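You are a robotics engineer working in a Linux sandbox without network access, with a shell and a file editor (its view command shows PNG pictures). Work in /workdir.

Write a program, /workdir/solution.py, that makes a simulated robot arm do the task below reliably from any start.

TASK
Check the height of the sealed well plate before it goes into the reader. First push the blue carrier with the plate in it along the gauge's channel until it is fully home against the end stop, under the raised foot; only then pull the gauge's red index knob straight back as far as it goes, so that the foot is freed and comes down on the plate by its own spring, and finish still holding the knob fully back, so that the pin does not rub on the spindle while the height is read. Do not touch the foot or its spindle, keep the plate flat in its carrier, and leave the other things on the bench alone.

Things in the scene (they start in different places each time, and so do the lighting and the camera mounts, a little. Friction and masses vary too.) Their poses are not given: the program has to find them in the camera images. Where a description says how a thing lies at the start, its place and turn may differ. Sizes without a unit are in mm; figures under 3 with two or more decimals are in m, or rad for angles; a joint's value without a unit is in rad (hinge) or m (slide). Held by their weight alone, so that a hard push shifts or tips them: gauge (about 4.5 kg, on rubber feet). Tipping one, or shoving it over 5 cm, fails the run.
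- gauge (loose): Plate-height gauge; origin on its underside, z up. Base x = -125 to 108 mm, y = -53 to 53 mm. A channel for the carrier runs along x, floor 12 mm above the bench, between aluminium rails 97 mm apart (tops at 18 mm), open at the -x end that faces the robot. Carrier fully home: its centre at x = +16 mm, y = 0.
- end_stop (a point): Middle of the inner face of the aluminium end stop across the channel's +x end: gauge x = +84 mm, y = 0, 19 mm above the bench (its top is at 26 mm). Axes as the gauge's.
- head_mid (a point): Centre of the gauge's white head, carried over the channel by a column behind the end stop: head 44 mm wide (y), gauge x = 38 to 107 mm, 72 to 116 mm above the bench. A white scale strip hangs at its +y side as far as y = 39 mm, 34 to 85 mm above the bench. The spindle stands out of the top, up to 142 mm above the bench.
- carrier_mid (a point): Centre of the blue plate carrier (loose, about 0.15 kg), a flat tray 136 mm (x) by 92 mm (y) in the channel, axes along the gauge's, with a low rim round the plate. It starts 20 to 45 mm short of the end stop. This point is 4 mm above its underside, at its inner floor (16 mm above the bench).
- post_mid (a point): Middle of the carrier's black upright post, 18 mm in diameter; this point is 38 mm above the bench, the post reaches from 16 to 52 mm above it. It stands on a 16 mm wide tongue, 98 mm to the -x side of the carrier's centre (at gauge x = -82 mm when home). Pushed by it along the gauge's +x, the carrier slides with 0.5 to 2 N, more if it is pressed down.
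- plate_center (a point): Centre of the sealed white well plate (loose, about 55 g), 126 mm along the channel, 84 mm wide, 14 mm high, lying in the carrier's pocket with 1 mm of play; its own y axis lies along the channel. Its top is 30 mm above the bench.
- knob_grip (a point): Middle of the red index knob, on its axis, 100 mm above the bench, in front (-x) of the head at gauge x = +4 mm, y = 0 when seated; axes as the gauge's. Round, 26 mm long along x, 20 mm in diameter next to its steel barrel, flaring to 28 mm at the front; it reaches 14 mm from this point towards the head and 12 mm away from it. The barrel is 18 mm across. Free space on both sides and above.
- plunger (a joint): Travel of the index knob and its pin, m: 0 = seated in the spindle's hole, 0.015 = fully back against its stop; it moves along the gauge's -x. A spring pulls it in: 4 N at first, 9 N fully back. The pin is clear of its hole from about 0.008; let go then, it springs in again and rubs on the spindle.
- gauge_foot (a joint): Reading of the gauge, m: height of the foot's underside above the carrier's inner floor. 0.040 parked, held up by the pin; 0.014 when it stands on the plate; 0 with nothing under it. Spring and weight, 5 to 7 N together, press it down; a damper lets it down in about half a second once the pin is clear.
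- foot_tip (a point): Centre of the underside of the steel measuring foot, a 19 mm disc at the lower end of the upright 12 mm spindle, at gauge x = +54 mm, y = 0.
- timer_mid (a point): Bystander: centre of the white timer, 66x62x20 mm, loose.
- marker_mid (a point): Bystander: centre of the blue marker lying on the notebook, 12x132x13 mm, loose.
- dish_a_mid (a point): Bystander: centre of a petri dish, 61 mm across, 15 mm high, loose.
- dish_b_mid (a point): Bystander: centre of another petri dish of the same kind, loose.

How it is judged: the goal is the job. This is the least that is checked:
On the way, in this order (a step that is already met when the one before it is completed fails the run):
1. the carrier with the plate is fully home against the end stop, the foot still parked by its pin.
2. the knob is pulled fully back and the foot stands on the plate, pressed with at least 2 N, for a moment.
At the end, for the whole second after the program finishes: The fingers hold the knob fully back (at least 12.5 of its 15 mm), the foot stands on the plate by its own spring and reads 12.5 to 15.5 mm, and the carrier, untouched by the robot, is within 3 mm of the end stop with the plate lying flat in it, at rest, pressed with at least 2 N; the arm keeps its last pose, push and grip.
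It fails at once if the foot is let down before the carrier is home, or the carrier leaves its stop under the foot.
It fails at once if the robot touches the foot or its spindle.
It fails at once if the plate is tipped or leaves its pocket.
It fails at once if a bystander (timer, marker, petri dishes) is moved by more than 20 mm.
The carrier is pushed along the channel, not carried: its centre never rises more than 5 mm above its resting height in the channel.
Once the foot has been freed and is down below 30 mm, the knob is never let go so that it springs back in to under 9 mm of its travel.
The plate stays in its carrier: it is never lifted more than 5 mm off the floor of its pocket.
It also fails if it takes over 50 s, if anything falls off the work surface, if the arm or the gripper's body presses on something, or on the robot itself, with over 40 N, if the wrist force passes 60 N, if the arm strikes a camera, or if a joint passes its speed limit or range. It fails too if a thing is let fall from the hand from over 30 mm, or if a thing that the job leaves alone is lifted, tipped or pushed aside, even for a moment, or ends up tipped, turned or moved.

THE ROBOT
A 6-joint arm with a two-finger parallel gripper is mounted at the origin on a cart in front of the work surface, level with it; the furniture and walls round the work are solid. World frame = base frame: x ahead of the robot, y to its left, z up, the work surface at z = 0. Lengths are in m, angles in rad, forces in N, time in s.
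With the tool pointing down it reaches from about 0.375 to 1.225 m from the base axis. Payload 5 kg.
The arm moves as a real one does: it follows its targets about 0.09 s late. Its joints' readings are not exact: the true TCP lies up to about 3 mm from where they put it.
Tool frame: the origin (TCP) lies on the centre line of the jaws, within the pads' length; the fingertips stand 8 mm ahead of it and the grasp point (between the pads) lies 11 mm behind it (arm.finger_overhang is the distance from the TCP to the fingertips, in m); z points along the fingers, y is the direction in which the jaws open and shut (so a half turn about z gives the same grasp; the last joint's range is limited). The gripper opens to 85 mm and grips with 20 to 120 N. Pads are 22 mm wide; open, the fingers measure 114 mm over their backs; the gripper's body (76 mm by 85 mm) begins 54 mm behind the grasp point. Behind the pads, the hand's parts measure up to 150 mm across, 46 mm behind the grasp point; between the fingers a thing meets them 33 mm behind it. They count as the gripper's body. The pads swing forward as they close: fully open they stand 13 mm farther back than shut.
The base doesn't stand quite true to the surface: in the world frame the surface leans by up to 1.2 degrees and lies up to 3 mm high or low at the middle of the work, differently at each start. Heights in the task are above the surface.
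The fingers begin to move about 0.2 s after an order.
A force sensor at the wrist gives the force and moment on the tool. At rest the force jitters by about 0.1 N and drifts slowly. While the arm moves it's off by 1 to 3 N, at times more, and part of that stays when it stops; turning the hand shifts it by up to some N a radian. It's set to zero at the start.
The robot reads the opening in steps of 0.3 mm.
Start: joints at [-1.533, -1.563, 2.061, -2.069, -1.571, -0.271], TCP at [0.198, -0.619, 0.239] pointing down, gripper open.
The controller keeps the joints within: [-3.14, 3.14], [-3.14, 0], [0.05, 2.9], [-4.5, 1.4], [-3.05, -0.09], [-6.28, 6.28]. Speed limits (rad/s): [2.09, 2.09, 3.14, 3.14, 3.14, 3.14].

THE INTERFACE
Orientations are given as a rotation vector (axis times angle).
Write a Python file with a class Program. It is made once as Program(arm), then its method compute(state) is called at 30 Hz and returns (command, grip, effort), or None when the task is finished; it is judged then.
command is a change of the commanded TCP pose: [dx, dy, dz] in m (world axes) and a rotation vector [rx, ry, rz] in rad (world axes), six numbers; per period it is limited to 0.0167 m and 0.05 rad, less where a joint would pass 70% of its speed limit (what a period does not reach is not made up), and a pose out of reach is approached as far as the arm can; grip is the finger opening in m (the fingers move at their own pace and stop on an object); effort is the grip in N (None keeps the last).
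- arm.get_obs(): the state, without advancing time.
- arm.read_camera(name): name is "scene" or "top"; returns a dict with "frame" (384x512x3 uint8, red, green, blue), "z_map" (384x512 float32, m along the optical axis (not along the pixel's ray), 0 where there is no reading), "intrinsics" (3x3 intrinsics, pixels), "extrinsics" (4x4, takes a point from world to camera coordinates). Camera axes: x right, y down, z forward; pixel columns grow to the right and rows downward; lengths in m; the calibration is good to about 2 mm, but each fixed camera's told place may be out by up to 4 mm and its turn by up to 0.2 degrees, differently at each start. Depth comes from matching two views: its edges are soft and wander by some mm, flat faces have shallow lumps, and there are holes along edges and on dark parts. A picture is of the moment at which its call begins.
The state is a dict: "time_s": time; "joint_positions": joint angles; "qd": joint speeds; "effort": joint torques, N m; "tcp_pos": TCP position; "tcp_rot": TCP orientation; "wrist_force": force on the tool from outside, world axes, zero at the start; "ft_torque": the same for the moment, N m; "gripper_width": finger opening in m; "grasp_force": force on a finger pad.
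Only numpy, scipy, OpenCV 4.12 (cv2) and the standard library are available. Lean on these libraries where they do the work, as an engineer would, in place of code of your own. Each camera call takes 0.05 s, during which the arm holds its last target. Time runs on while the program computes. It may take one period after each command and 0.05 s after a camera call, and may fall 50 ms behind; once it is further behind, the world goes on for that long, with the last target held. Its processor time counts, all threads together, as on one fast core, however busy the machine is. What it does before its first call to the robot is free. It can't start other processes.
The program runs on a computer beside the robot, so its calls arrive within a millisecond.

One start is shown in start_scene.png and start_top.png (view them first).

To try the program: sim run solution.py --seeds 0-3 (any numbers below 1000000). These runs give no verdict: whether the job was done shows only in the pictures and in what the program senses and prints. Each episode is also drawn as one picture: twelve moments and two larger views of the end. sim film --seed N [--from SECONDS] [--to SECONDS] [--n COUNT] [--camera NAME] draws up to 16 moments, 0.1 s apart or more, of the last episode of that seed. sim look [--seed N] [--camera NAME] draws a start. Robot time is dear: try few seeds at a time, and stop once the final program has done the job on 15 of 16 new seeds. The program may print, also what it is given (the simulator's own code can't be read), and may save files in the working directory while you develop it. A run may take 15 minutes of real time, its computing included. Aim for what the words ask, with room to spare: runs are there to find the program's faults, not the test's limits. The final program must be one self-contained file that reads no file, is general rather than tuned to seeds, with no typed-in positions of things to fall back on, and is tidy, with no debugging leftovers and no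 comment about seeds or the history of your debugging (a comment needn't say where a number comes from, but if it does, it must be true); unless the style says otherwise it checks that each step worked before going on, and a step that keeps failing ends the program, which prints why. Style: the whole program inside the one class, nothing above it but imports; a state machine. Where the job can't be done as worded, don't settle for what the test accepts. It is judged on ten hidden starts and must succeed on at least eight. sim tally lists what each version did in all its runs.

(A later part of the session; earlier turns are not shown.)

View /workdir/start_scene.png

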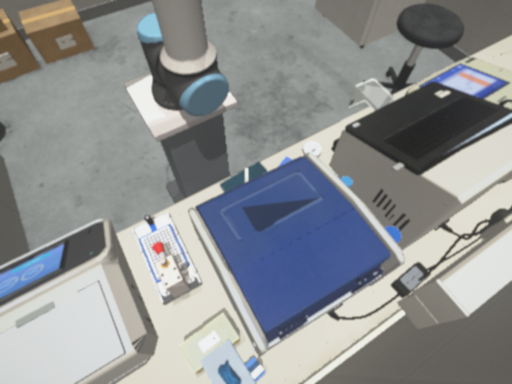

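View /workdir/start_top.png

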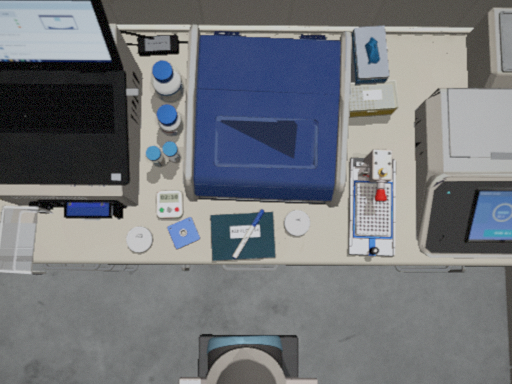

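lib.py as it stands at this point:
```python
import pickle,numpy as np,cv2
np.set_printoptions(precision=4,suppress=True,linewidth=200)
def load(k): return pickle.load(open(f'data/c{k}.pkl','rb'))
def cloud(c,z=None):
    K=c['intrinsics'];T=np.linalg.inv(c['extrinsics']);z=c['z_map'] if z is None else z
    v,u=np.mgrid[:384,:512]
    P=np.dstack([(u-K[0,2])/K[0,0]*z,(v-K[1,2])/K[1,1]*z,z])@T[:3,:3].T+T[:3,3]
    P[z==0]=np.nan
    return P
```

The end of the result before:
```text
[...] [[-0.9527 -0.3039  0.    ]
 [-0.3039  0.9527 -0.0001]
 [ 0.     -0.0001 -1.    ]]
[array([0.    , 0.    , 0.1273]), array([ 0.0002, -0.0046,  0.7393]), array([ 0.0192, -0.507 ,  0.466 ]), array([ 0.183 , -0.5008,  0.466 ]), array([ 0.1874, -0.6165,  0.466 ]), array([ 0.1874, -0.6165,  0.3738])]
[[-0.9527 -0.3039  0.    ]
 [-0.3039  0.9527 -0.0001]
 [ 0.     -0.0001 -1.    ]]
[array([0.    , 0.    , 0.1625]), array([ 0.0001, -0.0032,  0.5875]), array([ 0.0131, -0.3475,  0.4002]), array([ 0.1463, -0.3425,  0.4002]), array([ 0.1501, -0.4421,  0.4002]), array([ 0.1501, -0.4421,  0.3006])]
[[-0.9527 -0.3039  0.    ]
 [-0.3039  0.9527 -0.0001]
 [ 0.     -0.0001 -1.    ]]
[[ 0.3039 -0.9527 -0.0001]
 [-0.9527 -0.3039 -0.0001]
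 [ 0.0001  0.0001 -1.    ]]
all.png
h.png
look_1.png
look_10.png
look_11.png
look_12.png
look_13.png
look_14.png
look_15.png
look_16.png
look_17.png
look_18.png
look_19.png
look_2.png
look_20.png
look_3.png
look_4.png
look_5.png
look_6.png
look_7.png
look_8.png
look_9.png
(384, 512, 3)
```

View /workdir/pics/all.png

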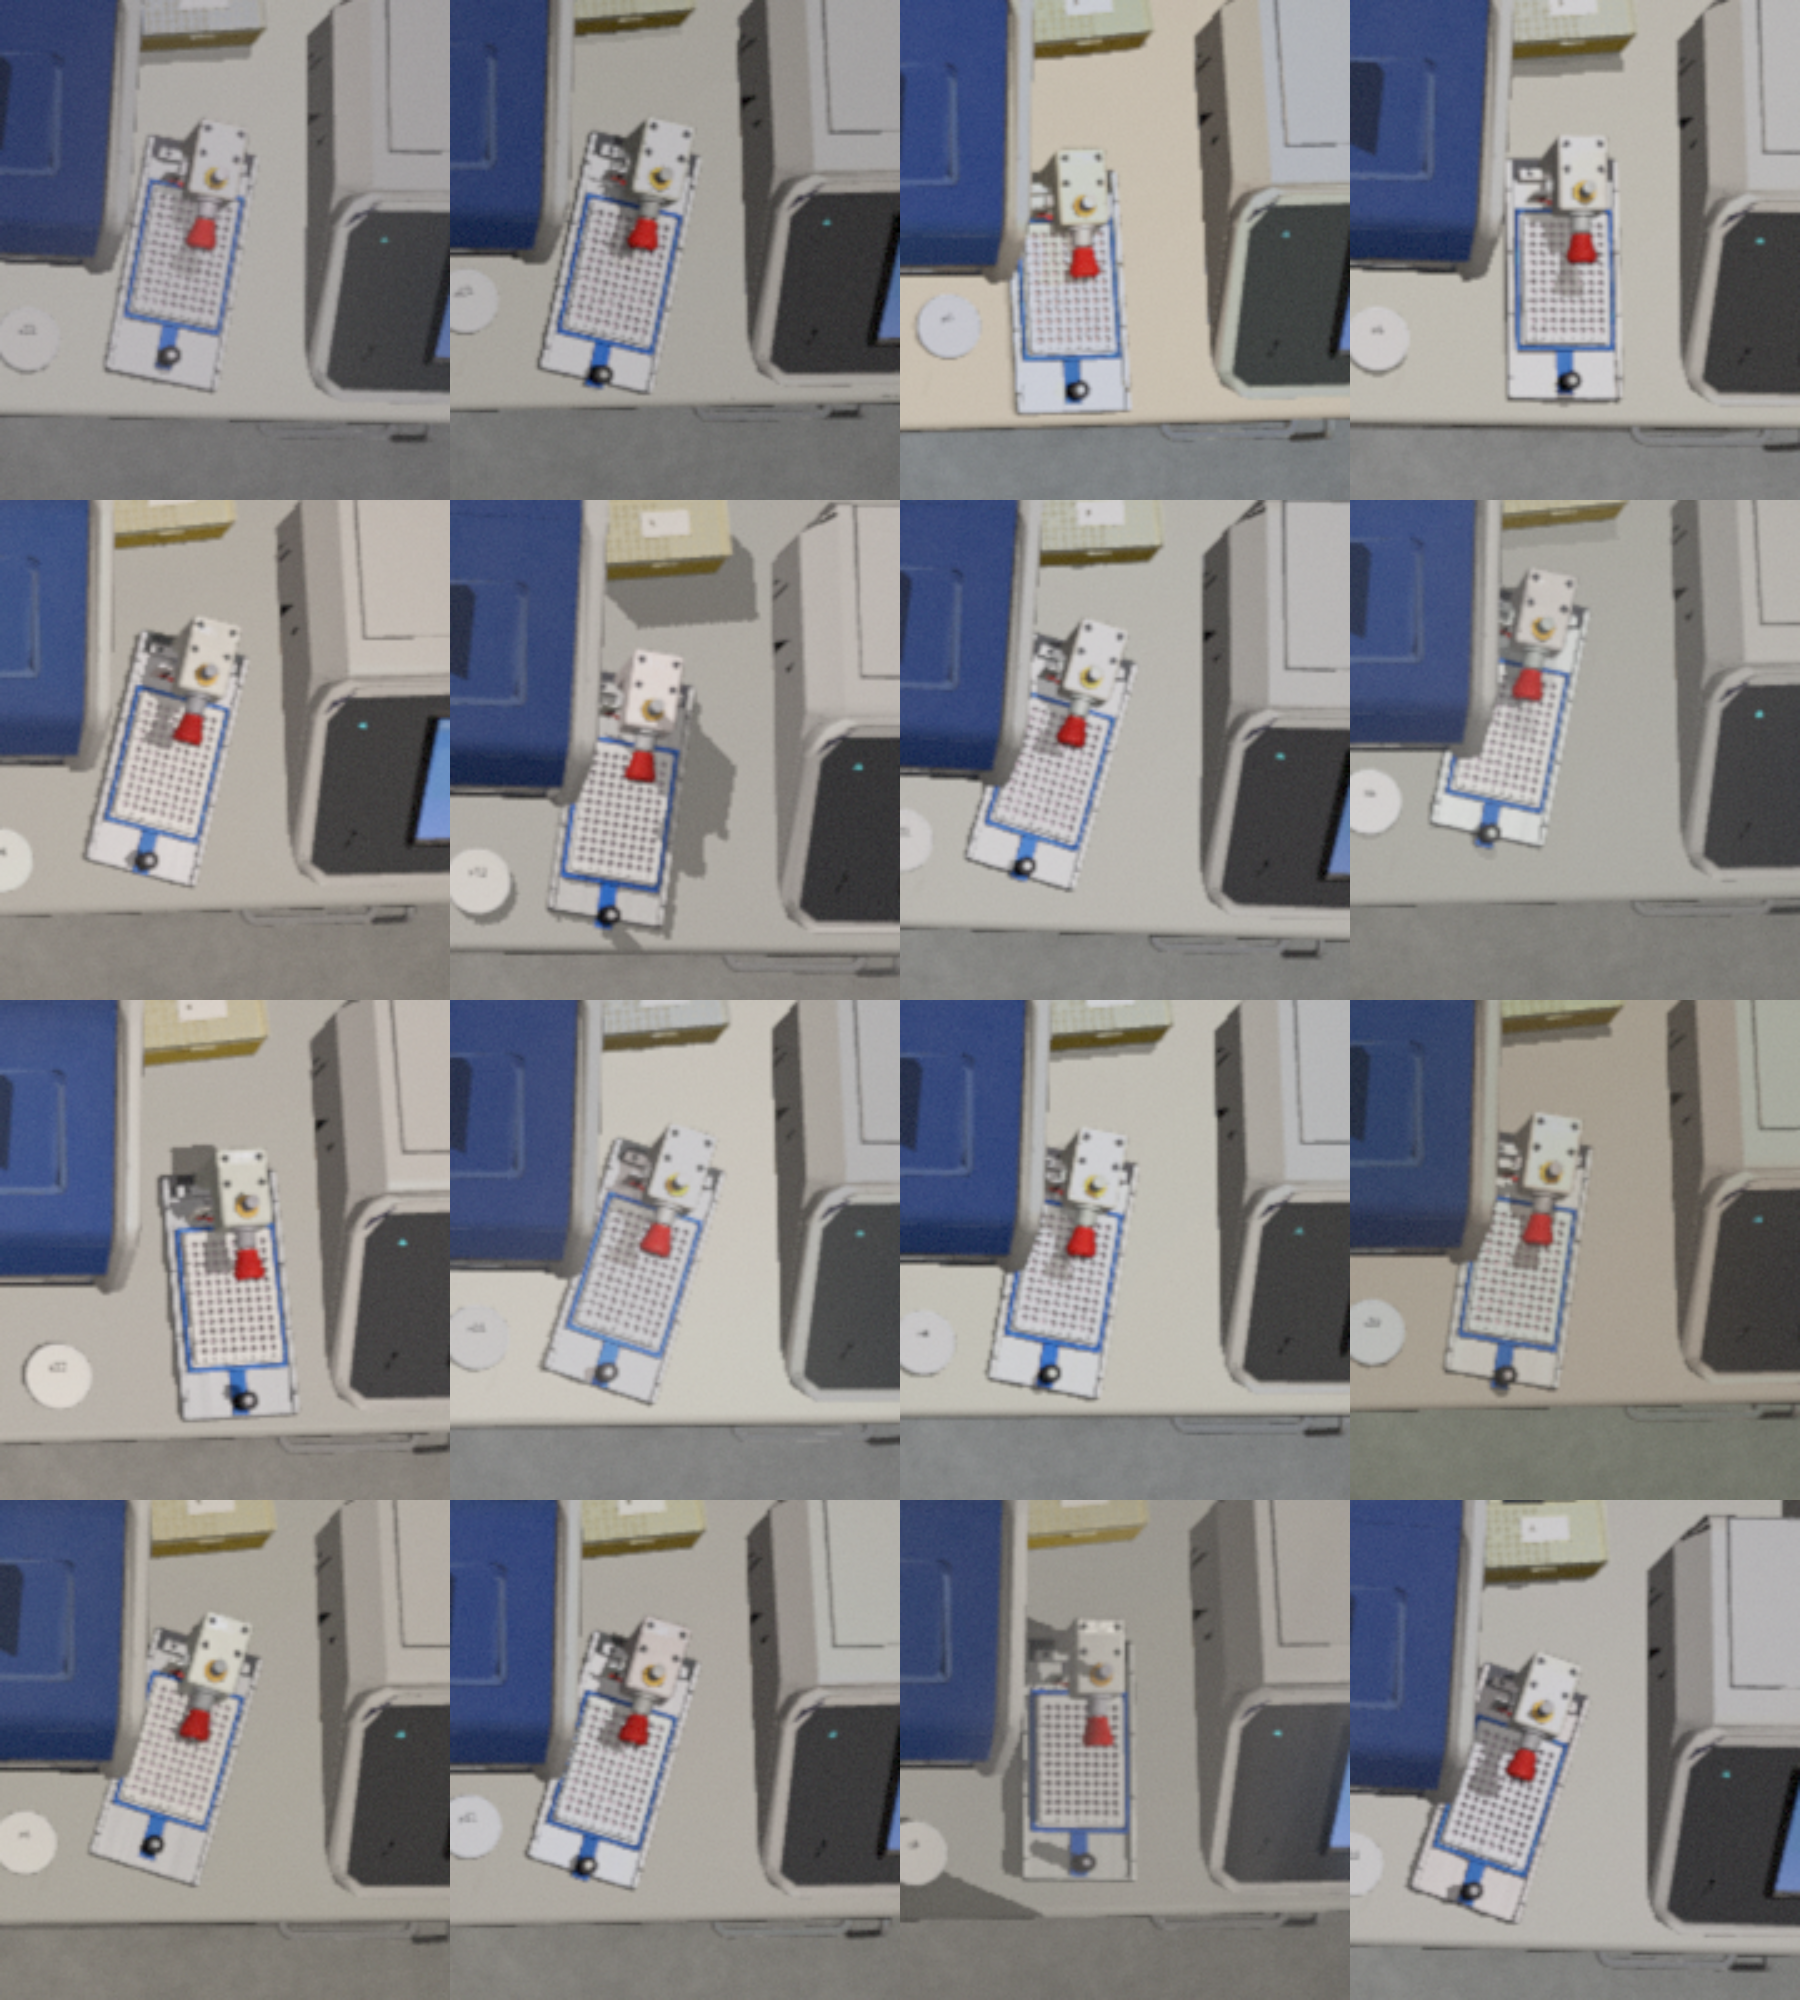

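```bash
cd /workdir; cat > per.py <<'E'
from lib import *
import time
from scipy.optimize import least_squares
def view(cs):
    rgb=np.mean([c['frame'] for c in cs],0); Z=np.array([c['z_map'] for c in cs]); n=(Z>0).sum(0)
    z=np.where(n==len(cs),Z.sum(0)/np.maximum(n,1),np.nan)
    K=cs[0]['intrinsics'];T=np.linalg.inv(cs[0]['extrinsics'])
    v,u=np.mgrid[:384,:512]
    rays=np.dstack([(u-K[0,2])/K[0,0],(v-K[1,2])/K[1,1],np.ones(u.shape)])@T[:3,:3].T
    return rgb,T[:3,3],rays,T[:3,3]+rays*z[...,None]
def analyse(cs,dbg=None):
    rgb,eye,rays,P=view(cs)
    r,g,b=np.moveaxis(rgb,2,0)
    red=(r-np.maximum(g,b))/(r+20)
    n,lab,st,_=cv2.connectedComponentsWithStats((red>0.3).astype(np.uint8))
    sc=[np.sum((lab==i)&(abs(P[...,2]-0.105)<0.025)) for i in range(1,n)]
    km=lab==1+np.argmax(sc)
    k0=np.nanmedian(P[km],0)
    Q=P[(np.hypot(*(P[...,:2]-k0[:2]).transpose(2,0,1))<0.25)&(abs(P[...,2])<0.025)]
    A=np.c_[Q[:,:2]-k0[:2],np.ones(len(Q))]
    co=np.array([0,0,np.percentile(Q[:,2],30)])
    for t in(0.008,0.006,0.004,0.003,0.003,0.003):
        m=abs(Q[:,2]-A@co)<t; co=np.linalg.lstsq(A[m],Q[m,2],rcond=None)[0]
    nrm=np.array([-co[0],-co[1],1]);nrm/=np.linalg.norm(nrm);o=np.r_[k0[:2],co[2]]
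    H=(P-o)@nrm
    def at(mask,h):
        R=rays[mask]; return eye+R*((h-(eye-o)@nrm)/(R@nrm))[:,None]
    knob=at(km,0.1).mean(0)
    d=np.hypot(*(P[...,:2]-knob[:2]).transpose(2,0,1))
    hm=((H>0.105)&(H<0.15)&(d>0.03)&(d<0.11)).astype(np.uint8)
    hm=cv2.morphologyEx(hm,cv2.MORPH_CLOSE,np.ones((3,3),np.uint8))
    hm=cv2.morphologyEx(hm,cv2.MORPH_OPEN,np.ones((7,7),np.uint8))
    n,lab,st,_=cv2.connectedComponentsWithStats(hm)
    sc=[np.sum((lab==i)&(abs(H-0.116)<0.005)) for i in range(1,n)]
    hm=lab==1+np.argmax(sc)
    head=at(hm,0.116).mean(0)
    yaw=np.arctan2(*(head-knob)[1::-1])
    ax=np.array([np.cos(yaw),np.sin(yaw)]);ay=np.array([-ax[1],ax[0]])
    gx=(P[...,:2]-knob[:2])@ax+0.004; gy=(P[...,:2]-knob[:2])@ay
    pm=(gx>-0.145)&(gx<-0.095)&(abs(gy)<0.03)&(H>0.034)&(H<0.065)
    post=P[pm].mean(0)
    blue=(b-r)/(b+20)
    bm=(blue>0.2)&(H<0.04)&(H>0.005)&(abs(gy)<0.06)&(gx>-0.15)&(gx<0.09)
    B=at(bm,0.021)[:,:2]; w=blue[bm]
    def res(p):
        c,s=np.cos(p[2]),np.sin(p[2]);D=B-p[:2];x=D@[c,s];y=D@[-s,c]
        rim=np.maximum(abs(x)-0.066,abs(y)-0.044)
        return np.where(x<-0.072,y,rim)*w
    c0=post[:2]+0.098*ax
    f=least_squares(res,np.r_[c0,yaw],loss='soft_l1',f_scale=0.001)
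    cy=f.x[2];post2=f.x[:2]-0.098*np.array([np.cos(cy),np.sin(cy)])
    yaw2=np.arctan2(*(head-post)[1::-1])
    if dbg is not None:
        im=rgb.astype(np.uint8)[...,::-1].copy();im[bm]=(255,255,0);im[km]=(255,0,255);im[hm]=(0,255,0);im[pm]=(0,255,255)
        v,u=np.argwhere(km).mean(0).astype(int);dbg.append(cv2.resize(im[v-70:v+70,u-45:u+45],None,fx=3.5,fy=3.5,interpolation=0))
    print(' plane',co*1000,'knob',knob*1000,'k-h %.1f'%(1000*np.linalg.norm((head-knob)[:2])),'yaw kh %.1f ph %.1f rim %.1f'%tuple(np.degrees([yaw,yaw2,cy])),'post',1000*(post-knob)[:2],pm.sum(),'post rim',1000*(post2-knob[:2]),'headH %.1f spH %.1f'%(1000*np.nanmedian(H[hm]),1000*np.nanmax(H[hm])))
if __name__=='__main__':
    dbg=[]
    for k in range(6):
        d=load(k);print(k)
        for n in('top','scene'): analyse(d[n],dbg)
    cv2.imwrite('pics/all.png',np.vstack([np.hstack(dbg[:6]),np.hstack(dbg[6:])]))
E
python3 per.py
```

View /workdir/pics/all.png

```text
0
 plane [ 2.4995 16.5199 -5.565 ] knob [ 569.7848 -258.5433   94.4413] k-h 64.7 yaw kh -16.4 ph -16.2 rim -18.5 post [-114.5576   33.1775] 40 post rim [-111.9161   38.7091] headH 115.4 spH 138.7
 plane [ 3.0537 17.1189 -8.6323] knob [ 561.8751 -253.9852   91.3704] k-h 71.9 yaw kh -16.9 ph -17.8 rim -17.8 post [-106.7711   35.505 ] 26 post rim [-111.0137   37.5262] headH 116.8 spH 142.7
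1
 plane [16.1747  1.2723 -5.3414] knob [ 568.0955 -259.9273   94.7029] k-h 66.2 yaw kh -4.8 ph -4.8 rim -5.9 post [-126.3254   10.7044] 40 post rim [-127.6794   12.9648] headH 115.1 spH 139.4
 plane [20.6664  5.0969 -2.598 ] knob [ 566.9695 -257.0197   97.3503] k-h 71.5 yaw kh -3.4 ph -4.7 rim -5.3 post [-122.736    11.6056] 24 post rim [-127.9546   12.5351] headH 116.2 spH 141.1
2
 plane [-21.7748  -4.224   -2.1968] knob [ 572.7235 -304.3864   97.7902] k-h 62.5 yaw kh 7.4 ph 5.1 rim 3.7 post [-126.5535   -8.9342] 31 post rim [-126.1376   -7.3748] headH 117.8 spH 144.0
 plane [-16.569    1.0416  -3.5205] knob [ 574.5122 -309.9929   96.5375] k-h 72.2 yaw kh 6.2 ph 5.0 rim 4.2 post [-119.7289   -9.0814] 32 post rim [-124.7583   -8.2328] headH 116.5 spH 141.2
3
 plane [-1.055  14.8556 -2.6596] knob [ 570.2752 -262.5451   97.3735] k-h 63.5 yaw kh -19.6 ph -20.3 rim -20.4 post [-102.0296   38.4581] 45 post rim [-105.368    40.2281] headH 116.1 spH 138.3
 plane [-2.2812 15.6756  5.7159] knob [ 563.2915 -259.6712  105.7427] k-h 73.2 yaw kh -17.1 ph -18.9 rim -20.7 post [-102.317    37.3693] 39 post rim [-104.8411   40.7747] headH 115.3 spH 141.2
4
 plane [-4.3316 18.3107 -8.6181] knob [ 560.5708 -244.9113   91.4198] k-h 63.2 yaw kh -12.5 ph -13.1 rim -13.6 post [-127.4638   30.2051] 37 post rim [-128.3636   31.7832] headH 115.9 spH 139.0
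 plane [-1.4072 21.1385 -3.0682] knob [ 561.209  -246.0615   96.9594] k-h 73.7 yaw kh -11.1 ph -13.2 rim -13.2 post [-119.7072   30.7317] 19 post rim [-127.914    31.4997] headH 115.7 spH 141.2
5
 plane [-10.8053  -3.7054   1.687 ] knob [ 589.5297 -264.0835  101.657 ] k-h 61.9 yaw kh -17.2 ph -18.1 rim -18.8 post [-113.7091   38.1069] 47 post rim [-112.5779   37.6306] headH 114.8 spH 137.9
 plane [-12.7297  -2.6034   4.3967] knob [ 589.8172 -266.873   104.4494] k-h 72.2 yaw kh -14.7 ph -17.0 rim -18.5 post [-107.6935   35.9019] 34 post rim [-113.9201   38.1696] headH 115.9 spH 141.1
```

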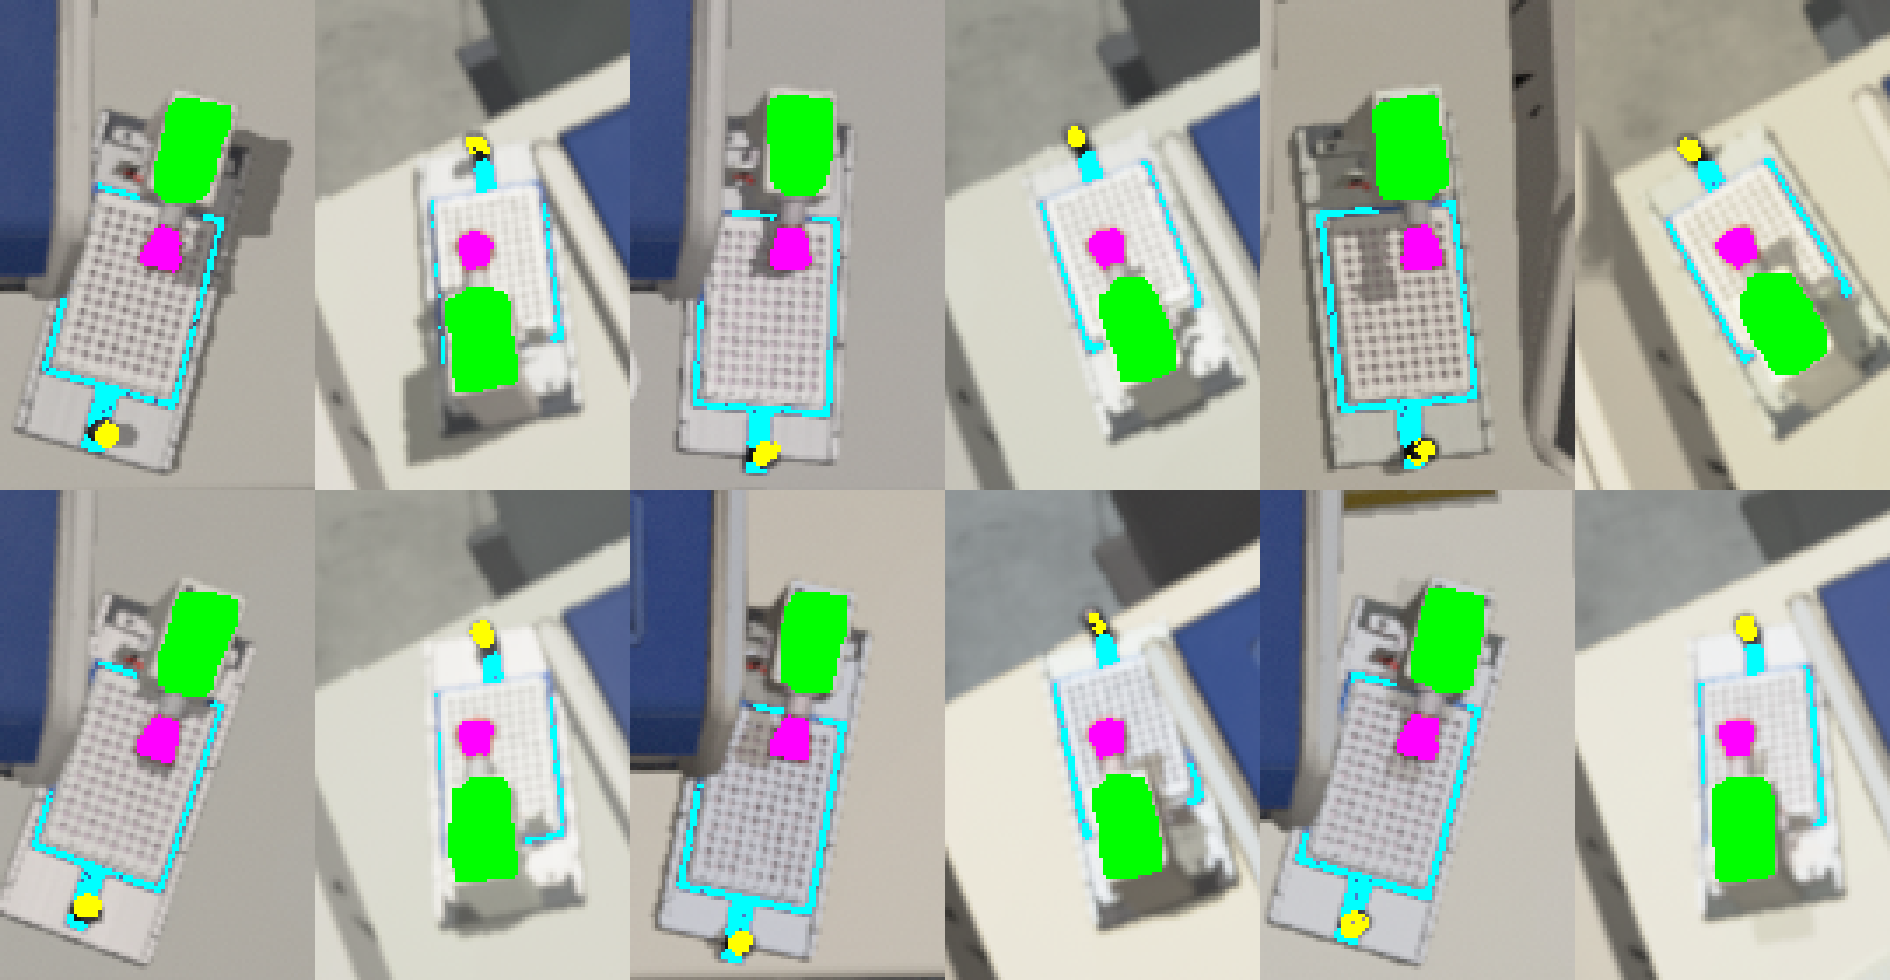

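```bash
cd /workdir; cat > solution.py <<'E'
import cv2
import numpy as np
from scipy import ndimage
from scipy.optimize import least_squares
from scipy.spatial.transform import Rotation


class Program:
    """Pushes the carrier home, then pulls the index knob back and holds it there.

    A state machine: each state is a method that runs once per period and moves the
    commanded pose. Lengths are in m, forces in N; "local" means in the gauge's frame.
    """

    DT = 1 / 30
    CAMERAS = ("top", "scene")
    MAX_TRIES = 3
    TIME_LIMIT = 48.0

    # The gauge and the carrier.
    KNOB = np.array([0.004, 0.0, 0.100])
    KNOB_STROKE = 0.015
    HEAD_X, HEAD_HALF, HEAD_TOP = 0.0725, (0.0345, 0.022), 0.116
    SPINDLE_X, SPINDLE_DROP = 0.054, 0.026
    CARRIER_HOME = 0.016
    RIM_HALF, RIM_HEIGHT = (0.066, 0.044), 0.021
    POST_BEHIND, POST_RADIUS = 0.098, 0.009

    # The hand.
    GRASP_BEHIND_TCP = 0.011
    FINGER_THICKNESS = 0.010
    KNOB_OPENING = 0.050
    GRIP_FORCE = 40.0

    # Motions and forces.
    PUSH_HEIGHT = 0.030
    PUSH_FORCE = 8.0
    PULL_FORCE = 14.0
    BUMP_FORCE = 15.0
    VOXEL = 0.005
    GRID_LOW, GRID_SHAPE = np.array([-0.30, -0.20, 0.0]), (90, 80, 80)

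    class Failure(Exception):
        """Ends the program; its message says why."""

    def __init__(self, arm):
        self.arm = arm
        self.obs = arm.get_obs()
        self.pos = np.array(self.obs["tcp_pos"])
        self.rot = Rotation.from_rotvec(self.obs["tcp_rot"])
        self.grip, self.effort = self.obs["gripper_width"], 20.0
        self.forces = []
        self.force_zero = np.zeros(3)
        self.tries = {}
        self.enter(self.survey)

    # ------------------------------------------------------------ state machine

    def compute(self, state):
        self.obs = state
        self.forces = self.forces[-5:] + [np.array(state["wrist_force"])]
        pos, rot = self.pos.copy(), self.rot
        self.ticks += 1
        try:
            if state["time_s"] > self.TIME_LIMIT:
                raise self.Failure("out of time")
            self.state()
        except self.Failure as why:
            print(f"Stopped in '{self.state.__name__}': {why}")
            return None
        if self.state is None:
            return None
        command = np.r_[self.pos - pos, (self.rot * rot.inv()).as_rotvec()]
        return command, self.grip, self.effort

    def enter(self, state):
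        self.state, self.ticks, self.steady = state, 0, 0
        self.entry_pos = np.array(self.obs["tcp_pos"])

    def retry(self, step, why):
        """Counts a failed try of a step, and gives up after too many."""
        self.tries[step] = self.tries.get(step, 0) + 1
        if self.tries[step] >= self.MAX_TRIES:
            raise self.Failure(f"{why} ({self.MAX_TRIES} tries)")
        print(f"Trying again: {why}")

    def holds(self, condition, seconds):
        """True once the condition has been met for that long without a break."""
        self.steady = self.steady + 1 if condition else 0
        return self.steady * self.DT >= seconds

    def force(self):
        return np.mean(self.forces[-2:], axis=0) - self.force_zero

    def moved(self, direction):
        """How far the TCP has gone along a direction since the state began."""
        return (self.obs["tcp_pos"] - self.entry_pos) @ direction

    def go(self, legs, then):
        """Runs through legs of (position, rotation, mean speed), then enters a state."""
        self.path, self.after_path = [], then
        pos, rot = self.pos, self.rot
        for goal, goal_rot, speed in legs:
            turn = (goal_rot * rot.inv()).as_rotvec()
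            seconds = max(np.linalg.norm(goal - pos) / speed, np.linalg.norm(turn) / 0.7, 0.4)
            for t in np.linspace(0, 1, int(seconds / self.DT) + 2)[1:]:
                s = t * t * (3 - 2 * t)
                self.path.append((pos + s * (goal - pos), Rotation.from_rotvec(s * turn) * rot))
            pos, rot = goal, goal_rot
        self.enter(self.follow_path)

    # ------------------------------------------------------------------- states

    def follow_path(self):
        if np.linalg.norm(self.force()) > self.BUMP_FORCE:
            raise self.Failure(f"the hand ran into something ({self.force().round(1)} N)")
        if self.path:
            self.pos, self.rot = self.path.pop(0)
        elif self.holds(True, 0.4):
            if np.linalg.norm(self.obs["tcp_pos"] - self.pos) > 0.003:
                raise self.Failure("the arm did not reach its pose")
            self.force_zero = np.mean(self.forces, axis=0)
            self.enter(self.after_path)

    def survey(self):
        views = [self.look(name) for name in self.CAMERAS]
        sights = [sight for sight in map(self.find_gauge, views) if sight]
        if not sights:
            return self.retry("survey", "no camera shows the gauge and its carrier")
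        self.origin = np.mean([s["origin"] for s in sights], axis=0)
        self.frame = Rotation.concatenate([s["frame"] for s in sights]).mean()
        self.axis = self.frame.apply([1.0, 0.0, 0.0])
        self.carrier_x = np.mean([s["carrier_x"] for s in sights])
        self.sights = {s["camera"]: s for s in sights}
        self.map_obstacles(np.vstack([s["surfaces"] for s in sights]))
        self.enter(self.plan_push)

    def plan_push(self):
        """The shut hand pushes the post low down with the flat back of one finger."""
        behind = self.POST_BEHIND + self.POST_RADIUS + self.FINGER_THICKNESS
        start = np.array([self.carrier_x - behind - 0.015, 0.0, self.PUSH_HEIGHT])
        end = np.array([self.CARRIER_HOME - behind, 0.0, self.PUSH_HEIGHT])
        hover = np.array([start[0], 0.0, self.safe_height])

        def route(tool):
            return np.array([hover, start, end]) - tool.apply([0, 0, self.arm.finger_overhang])

        self.push_rot, (self.push_hover, self.push_start, self.push_end) = self.choose_tilt(
            route, pitches=(10, 15), jaws_along_channel=True, opening=0.0)
        self.grip = 0.0
        raised = np.r_[self.pos[:2], self.push_hover[2]]
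        self.go([(raised, self.rot, 0.15), (self.push_hover, self.push_rot, 0.25),
                 (self.push_start, self.push_rot, 0.14)], self.push)

    def push(self):
        resistance = -self.force() @ self.axis
        to_go = (self.push_end - self.obs["tcp_pos"]) @ self.axis
        if to_go < -0.015:
            self.retry("push", "the finger met no end stop")
            return self.withdraw(self.check_carrier)
        limit = np.clip(1.5 * (to_go - 0.008), 0.005, 0.025)
        speed = np.clip(0.001 * (self.PUSH_FORCE - resistance), -0.01, 0.005)
        if resistance < 0.5 * self.PUSH_FORCE:
            speed = limit
        self.pos = self.pos + speed * self.DT * self.axis
        if self.holds(resistance > 0.85 * self.PUSH_FORCE, 0.4):
            print("push to_go", to_go)
            self.withdraw(self.check_carrier)

    def withdraw(self, then):
        self.go([(self.push_start, self.push_rot, 0.05), (self.push_hover, self.push_rot, 0.18)], then)

    def check_carrier(self):
        sights = [self.find_gauge(self.look(name)) for name in self.CAMERAS]
        print([s and s["carrier_x"] for s in sights])
        sight = sights[0]
        if not sight:
            return self.retry("check", "the carrier cannot be seen")
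        self.carrier_x = sight["carrier_x"]
        gap = self.CARRIER_HOME - self.carrier_x
        if gap > 0.003:
            self.retry("push", f"the carrier is {1000 * gap:.0f} mm short of the end stop")
            return self.enter(self.plan_push)
        self.enter(self.plan_grasp)

    def plan_grasp(self):
        """The jaws straddle the knob, the hand leaning away from the head and spindle."""
        def route(tool):
            ahead = tool.apply([0.0, 0.0, 1.0])
            grasp = self.KNOB + self.GRASP_BEHIND_TCP * ahead
            standoff = grasp - 0.06 * ahead
            hover = np.r_[standoff[:2], self.safe_height]
            return np.array([hover, standoff, grasp, grasp - [self.KNOB_STROKE, 0, 0]])

        rot, (hover, self.standoff, grasp, _) = self.choose_tilt(
            route, pitches=(30, 35, 40, 45, 50), jaws_along_channel=False, opening=self.KNOB_OPENING)
        self.grip, self.effort = self.KNOB_OPENING, 20.0
        self.go([(hover, rot, 0.15), (self.standoff, rot, 0.14), (grasp, rot, 0.06)], self.close_jaws)

    def close_jaws(self):
        """Shuts the jaws slowly while the hand gives way sideways, to centre on the knob."""
        side = self.rot.apply([0.0, 1.0, 0.0])
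        load = self.force() @ side
        self.pos = self.pos + np.clip(0.001 * load, -0.008, 0.008) * self.DT * side
        if abs(load) < 4.0:
            self.grip = max(self.grip - 0.010 * self.DT, 0.0)
        if self.holds(self.obs["grasp_force"] > 10 and abs(load) < 1.5, 0.3):
            self.grip, self.effort = 0.0, self.GRIP_FORCE
            self.enter(self.check_grip)
        elif self.ticks * self.DT > 7:
            raise self.Failure("no grip")

    def check_grip(self):
        if self.ticks * self.DT > 0.6:
            print("grip", self.obs["gripper_width"], self.obs["grasp_force"], self.force())
            self.enter(self.pull)

    def pull(self):
        force = self.force()
        tension = force @ self.axis
        across = force - tension * self.axis
        speed = np.clip(0.001 * (self.PULL_FORCE - tension), -0.01, 0.006)
        self.pos = self.pos + (-speed * self.axis + np.clip(0.0003 * across, -0.002, 0.002)) * self.DT
        if self.holds(tension > self.PULL_FORCE - 1.0, 0.4):
            print("pulled", self.moved(-self.axis), force)
            self.enter(self.check_foot)
        elif self.moved(-self.axis) > 0.025:
            raise self.Failure("slip")

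    def check_foot(self):
        if self.ticks * self.DT < 1.0:
            return
        for name, sight in self.sights.items():
            local = sight["frame"].inv().apply(self.look(name)["points"].reshape(-1, 3) - sight["origin"])
            print(name, sight["spindle_top"], self.spindle_top(local))
        self.enter(None)

    # --------------------------------------------------------------- perception

    def look(self, name):
        """Averages a few pictures; gives colours, pixel rays and points in the world."""
        shots = [self.arm.read_camera(name) for _ in range(3)]
        depths = np.array([shot["z_map"] for shot in shots])
        depth = np.where((depths > 0).all(axis=0), depths.mean(axis=0), np.nan)
        to_world = np.linalg.inv(shots[0]["extrinsics"])
        v, u = np.indices(depth.shape)
        rays = np.dstack([u, v, np.ones_like(u)]) @ (to_world[:3, :3] @ np.linalg.inv(shots[0]["intrinsics"])).T
        eye = to_world[:3, 3]
        return {"camera": name, "rgb": np.mean([shot["frame"] for shot in shots], axis=0),
                "eye": eye, "rays": rays, "points": eye + rays * depth[..., None],
                "smooth": np.hypot(*np.gradient(depth)) < 0.012}

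    def find_gauge(self, view):
        """The gauge's pose and the carrier's place in one view, or None."""
        points = view["points"]
        red, green, blue = np.moveaxis(view["rgb"], 2, 0)

        # The knob is the largest red patch at about the knob's height.
        count, labels = cv2.connectedComponents((red - np.maximum(green, blue) > 0.3 * (red + 20)).astype(np.uint8))
        at_height = (abs(points[..., 2] - self.KNOB[2]) < 0.03) & (labels > 0)
        votes = np.bincount(labels[at_height], minlength=count)
        if votes.max() < 25:
            return None
        knob_mask = labels == votes.argmax()
        on_bench, up = self.fit_bench(points, np.nanmedian(points[knob_mask], axis=0))
        heights = (points - on_bench) @ up

        def project(mask, height):
            rays = view["rays"][mask]
            return view["eye"] + rays * ((height - (view["eye"] - on_bench) @ up) / (rays @ up))[:, None]

        knob = project(knob_mask, self.KNOB[2]).mean(axis=0)
        nearby = np.linalg.norm(points[..., :2] - knob[:2], axis=2) < 0.16

        # The head's flat top gives a first heading, the carrier's blue rim a finer one.
        top = points[nearby & view["smooth"] & (abs(heights - self.HEAD_TOP) < 0.006)] - knob
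        yaws = np.radians(np.arange(-180, 180))
        along = top[:, :2] @ [np.cos(yaws), np.sin(yaws)] + self.KNOB[0]
        across = top[:, :2] @ [-np.sin(yaws), np.cos(yaws)]
        inside = ((abs(along - self.HEAD_X) < self.HEAD_HALF[0]) & (abs(across) < self.HEAD_HALF[1])).sum(axis=0)
        if inside.max() < 100:
            return None
        origin, frame = self.gauge_pose(knob, up, yaws[inside.argmax()])
        blueness = (blue - red) / (blue + 20)
        rim_mask = nearby & (blueness > 0.2) & (heights > 0.005) & (heights < 0.04)
        rim = frame.inv().apply(project(rim_mask, self.RIM_HEIGHT) - origin)
        in_channel = abs(rim[:, 1]) < 0.065
        carrier = self.fit_carrier(rim[in_channel, :2], blueness[rim_mask][in_channel])
        if carrier is None:
            return None
        centre = origin + frame.apply([carrier[0], carrier[1], self.RIM_HEIGHT])
        origin, frame = self.gauge_pose(knob, up, yaws[inside.argmax()] + carrier[2])

        local = frame.inv().apply(points.reshape(-1, 3) - origin)
        return {"camera": view["camera"], "origin": origin, "frame": frame,
                "carrier_x": frame.inv().apply(centre - origin)[0],
                "spindle_top": self.spindle_top(local), "surfaces": local[view["smooth"].ravel()]}

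    @staticmethod
    def fit_bench(points, near):
        """A point on the bench below `near`, and the bench's normal."""
        low = points[(np.linalg.norm(points[..., :2] - near[:2], axis=2) < 0.25) & (abs(points[..., 2]) < 0.025)]
        terms = np.c_[low[:, :2] - near[:2], np.ones(len(low))]
        plane = np.array([0.0, 0.0, np.percentile(low[:, 2], 30)])
        for band in (0.008, 0.006, 0.004, 0.003, 0.003, 0.003):
            keep = abs(low[:, 2] - terms @ plane) < band
            plane = np.linalg.lstsq(terms[keep], low[keep, 2], rcond=None)[0]
        up = np.array([-plane[0], -plane[1], 1.0])
        return np.r_[near[:2], plane[2]], up / np.linalg.norm(up)

    def gauge_pose(self, knob, up, yaw):
        frame = Rotation.align_vectors([up], [[0.0, 0.0, 1.0]])[0] * Rotation.from_euler("z", yaw)
        return knob - frame.apply(self.KNOB), frame

    def fit_carrier(self, rim, weights):
        """Fits the outline of rim and tongue to blue points; gives (x, y, turn) or None."""
        def misfit(pose):
            cos, sin = np.cos(pose[2]), np.sin(pose[2])
            x, y = (rim - pose[:2]) @ [cos, sin], (rim - pose[:2]) @ [-sin, cos]
            off_rim = np.maximum(abs(x) - self.RIM_HALF[0], abs(y) - self.RIM_HALF[1])
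            on_tongue = (x < -self.RIM_HALF[0] - 0.006) & (abs(y) < 0.015)
            return weights * np.where(on_tongue, y, off_rim)

        if len(rim) < 60:
            return None
        fits = [least_squares(misfit, [self.CARRIER_HOME - gap, 0.0, 0.0], loss="soft_l1", f_scale=0.001)
                for gap in (0.0, 0.02, 0.04)]
        best = min(fits, key=lambda fit: fit.cost)
        return best.x if np.median(abs(best.fun / weights)) < 0.003 else None

    def spindle_top(self, local):
        """Height of whatever stands highest on the head round the spindle's axis, or None."""
        heights = local[np.hypot(local[:, 0] - self.SPINDLE_X, local[:, 1]) < 0.010, 2]
        heights = np.sort(heights[(heights > 0.10) & (heights < 0.16)])
        return heights[-3] if len(heights) > 10 else None

    # ----------------------------------------------------------------- planning

    def map_obstacles(self, local):
        """Distance to the things round the gauge, each taken as solid down to the bench."""
        x, y, z = local.T
        gauge = (x > -0.15) & (x < 0.12) & (abs(y) < 0.06) & (z < 0.155)
        cells = np.round((local[~gauge & (z > 0.025)] - self.GRID_LOW) / self.VOXEL).astype(int)
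        cells = cells[((cells >= 0) & (cells < self.GRID_SHAPE)).all(axis=1)]
        tops = np.full(self.GRID_SHAPE[:2], -1)
        np.maximum.at(tops, (cells[:, 0], cells[:, 1]), cells[:, 2])
        free = np.arange(self.GRID_SHAPE[2]) > tops[..., None]
        self.distance = ndimage.distance_transform_edt(free) * self.VOXEL
        self.safe_height = max(tops.max() * self.VOXEL, 0.15) + 0.04

    def hand_points(self, opening):
        """Points on the outside of the fingers, linkage, body and wrist, in the tool frame."""
        sections = [(0.008, 0.011, opening / 2 + 0.015), (-0.030, 0.014, opening / 2 + 0.015),
                    (-0.057, 0.020, opening / 2 + 0.033), (-0.075, 0.020, 0.068),
                    (-0.090, 0.020, 0.070), (-0.105, 0.020, 0.066)]
        points = [(i * half_x, j * half_y, z) for z, half_x, half_y in sections
                  for i in (-1, 0, 1) for j in (-1, 1)]
        angles = np.linspace(0, 2 * np.pi, 16, endpoint=False)
        for z in np.arange(-0.065, -0.33, -0.02):
            radius = 0.043 if z > -0.15 else 0.050 if z > -0.22 else 0.060
            points += [(radius * np.cos(a), radius * np.sin(a), z) for a in angles]
        return np.array(points)

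    def choose_tilt(self, route, pitches, jaws_along_channel, opening):
        """The hand's rotation that keeps clear of obstacles, and its route, in the world.

        `route` gives the local TCP waypoints for a local tool rotation. The hand leans back
        by one of `pitches` (degrees) and sideways by no more than clearance calls for.
        """
        hand = self.hand_points(opening)
        down = Rotation.from_euler("xz", [180, 90 if jaws_along_channel else 0], degrees=True)
        options = []
        for pitch in pitches:
            for roll in range(-30, 31, 5):
                tool = Rotation.from_euler("yx", [-pitch, roll], degrees=True) * down
                stops = route(tool)
                path = np.vstack([np.linspace(a, b, 8) for a, b in zip(stops, stops[1:])])
                cells = (path[:, None] + tool.apply(hand) - self.GRID_LOW).reshape(-1, 3) / self.VOXEL
                clearance = ndimage.map_coordinates(self.distance, cells.T, order=1, mode="nearest").min()
                score = min(clearance, 0.03) - 0.0002 * (abs(roll) + pitch)
                options.append((score, clearance, tool, stops, pitch, roll))
        _, clearance, tool, stops, pitch, roll = max(options, key=lambda option: option[0])
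        print("tilt", pitch, roll, round(clearance, 4))
        if clearance < 0.005:
            raise self.Failure("there is no room for the hand beside the gauge")
        twins = [self.frame * tool * Rotation.from_euler("z", turn) for turn in (0.0, np.pi)]
        return min(twins, key=lambda r: (r * self.rot.inv()).magnitude()), self.origin + self.frame.apply(stops)
E
cat > off.py <<'E'
from lib import *
import solution,time,sys,itertools
class Arm:
    finger_overhang=0.008
    def __init__(s,d): s.d=d; s.it={n:itertools.cycle(d[n]) for n in('top','scene')}
    def get_obs(s): return s.d['state']
    def read_camera(s,n): return next(s.it[n])
for k in range(6):
    d=load(k);p=solution.Program(Arm(d));t=time.process_time();p.survey();t1=time.process_time()-t
    print(k,'t',round(t1,2),p.origin,p.frame.as_euler('xyz',degrees=True),[(round(s['carrier_x'],4),round(s['spindle_top'],4)) for s in p.sights.values()],p.safe_height)
    p.plan_push();p.plan_grasp();print(time.process_time()-t)
E
python3 off.py
```

```text
0 t 0.36 [ 0.5623 -0.2533 -0.0071] [  0.9886   0.147  -18.0793] [(np.float64(-0.0162), np.float64(0.1374)), (np.float64(-0.015), np.float64(0.1417))] 0.29
tilt 10 0 0.0402
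tilt 35 25 0.0166
0.47721147600000013
1 t 0.43 [ 0.5654 -0.2577 -0.004 ] [ 0.2898 -1.0309 -5.6095] [(np.float64(-0.0277), np.float64(0.1384)), (np.float64(-0.0266), np.float64(0.1404))] 0.29
tilt 10 0 0.0464
tilt 40 15 0.0156
0.557305698
2 t 0.38 [ 0.5677 -0.3075 -0.0028] [0.0141 1.0681 3.9366] [(np.float64(-0.0226), np.float64(0.141)), (np.float64(-0.0202), np.float64(0.1403))] 0.285
tilt 10 -20 0.0323
tilt 30 0 0.0
Traceback (most recent call last):
  File "/workdir/off.py", line 11, in <module>
    p.plan_push();p.plan_grasp();print(time.process_time()-t)
                  ~~~~~~~~~~~~^^
  File "/workdir/solution.py", line 195, in plan_grasp
    rot, (hover, self.standoff, grasp, _) = self.choose_tilt(
                                            ~~~~~~~~~~~~~~~~^
  File "/workdir/solution.py", line 385, in choose_tilt
    raise self.Failure("there is no room for the hand beside the gauge")
solution.Program.Failure: there is no room for the hand beside the gauge
```

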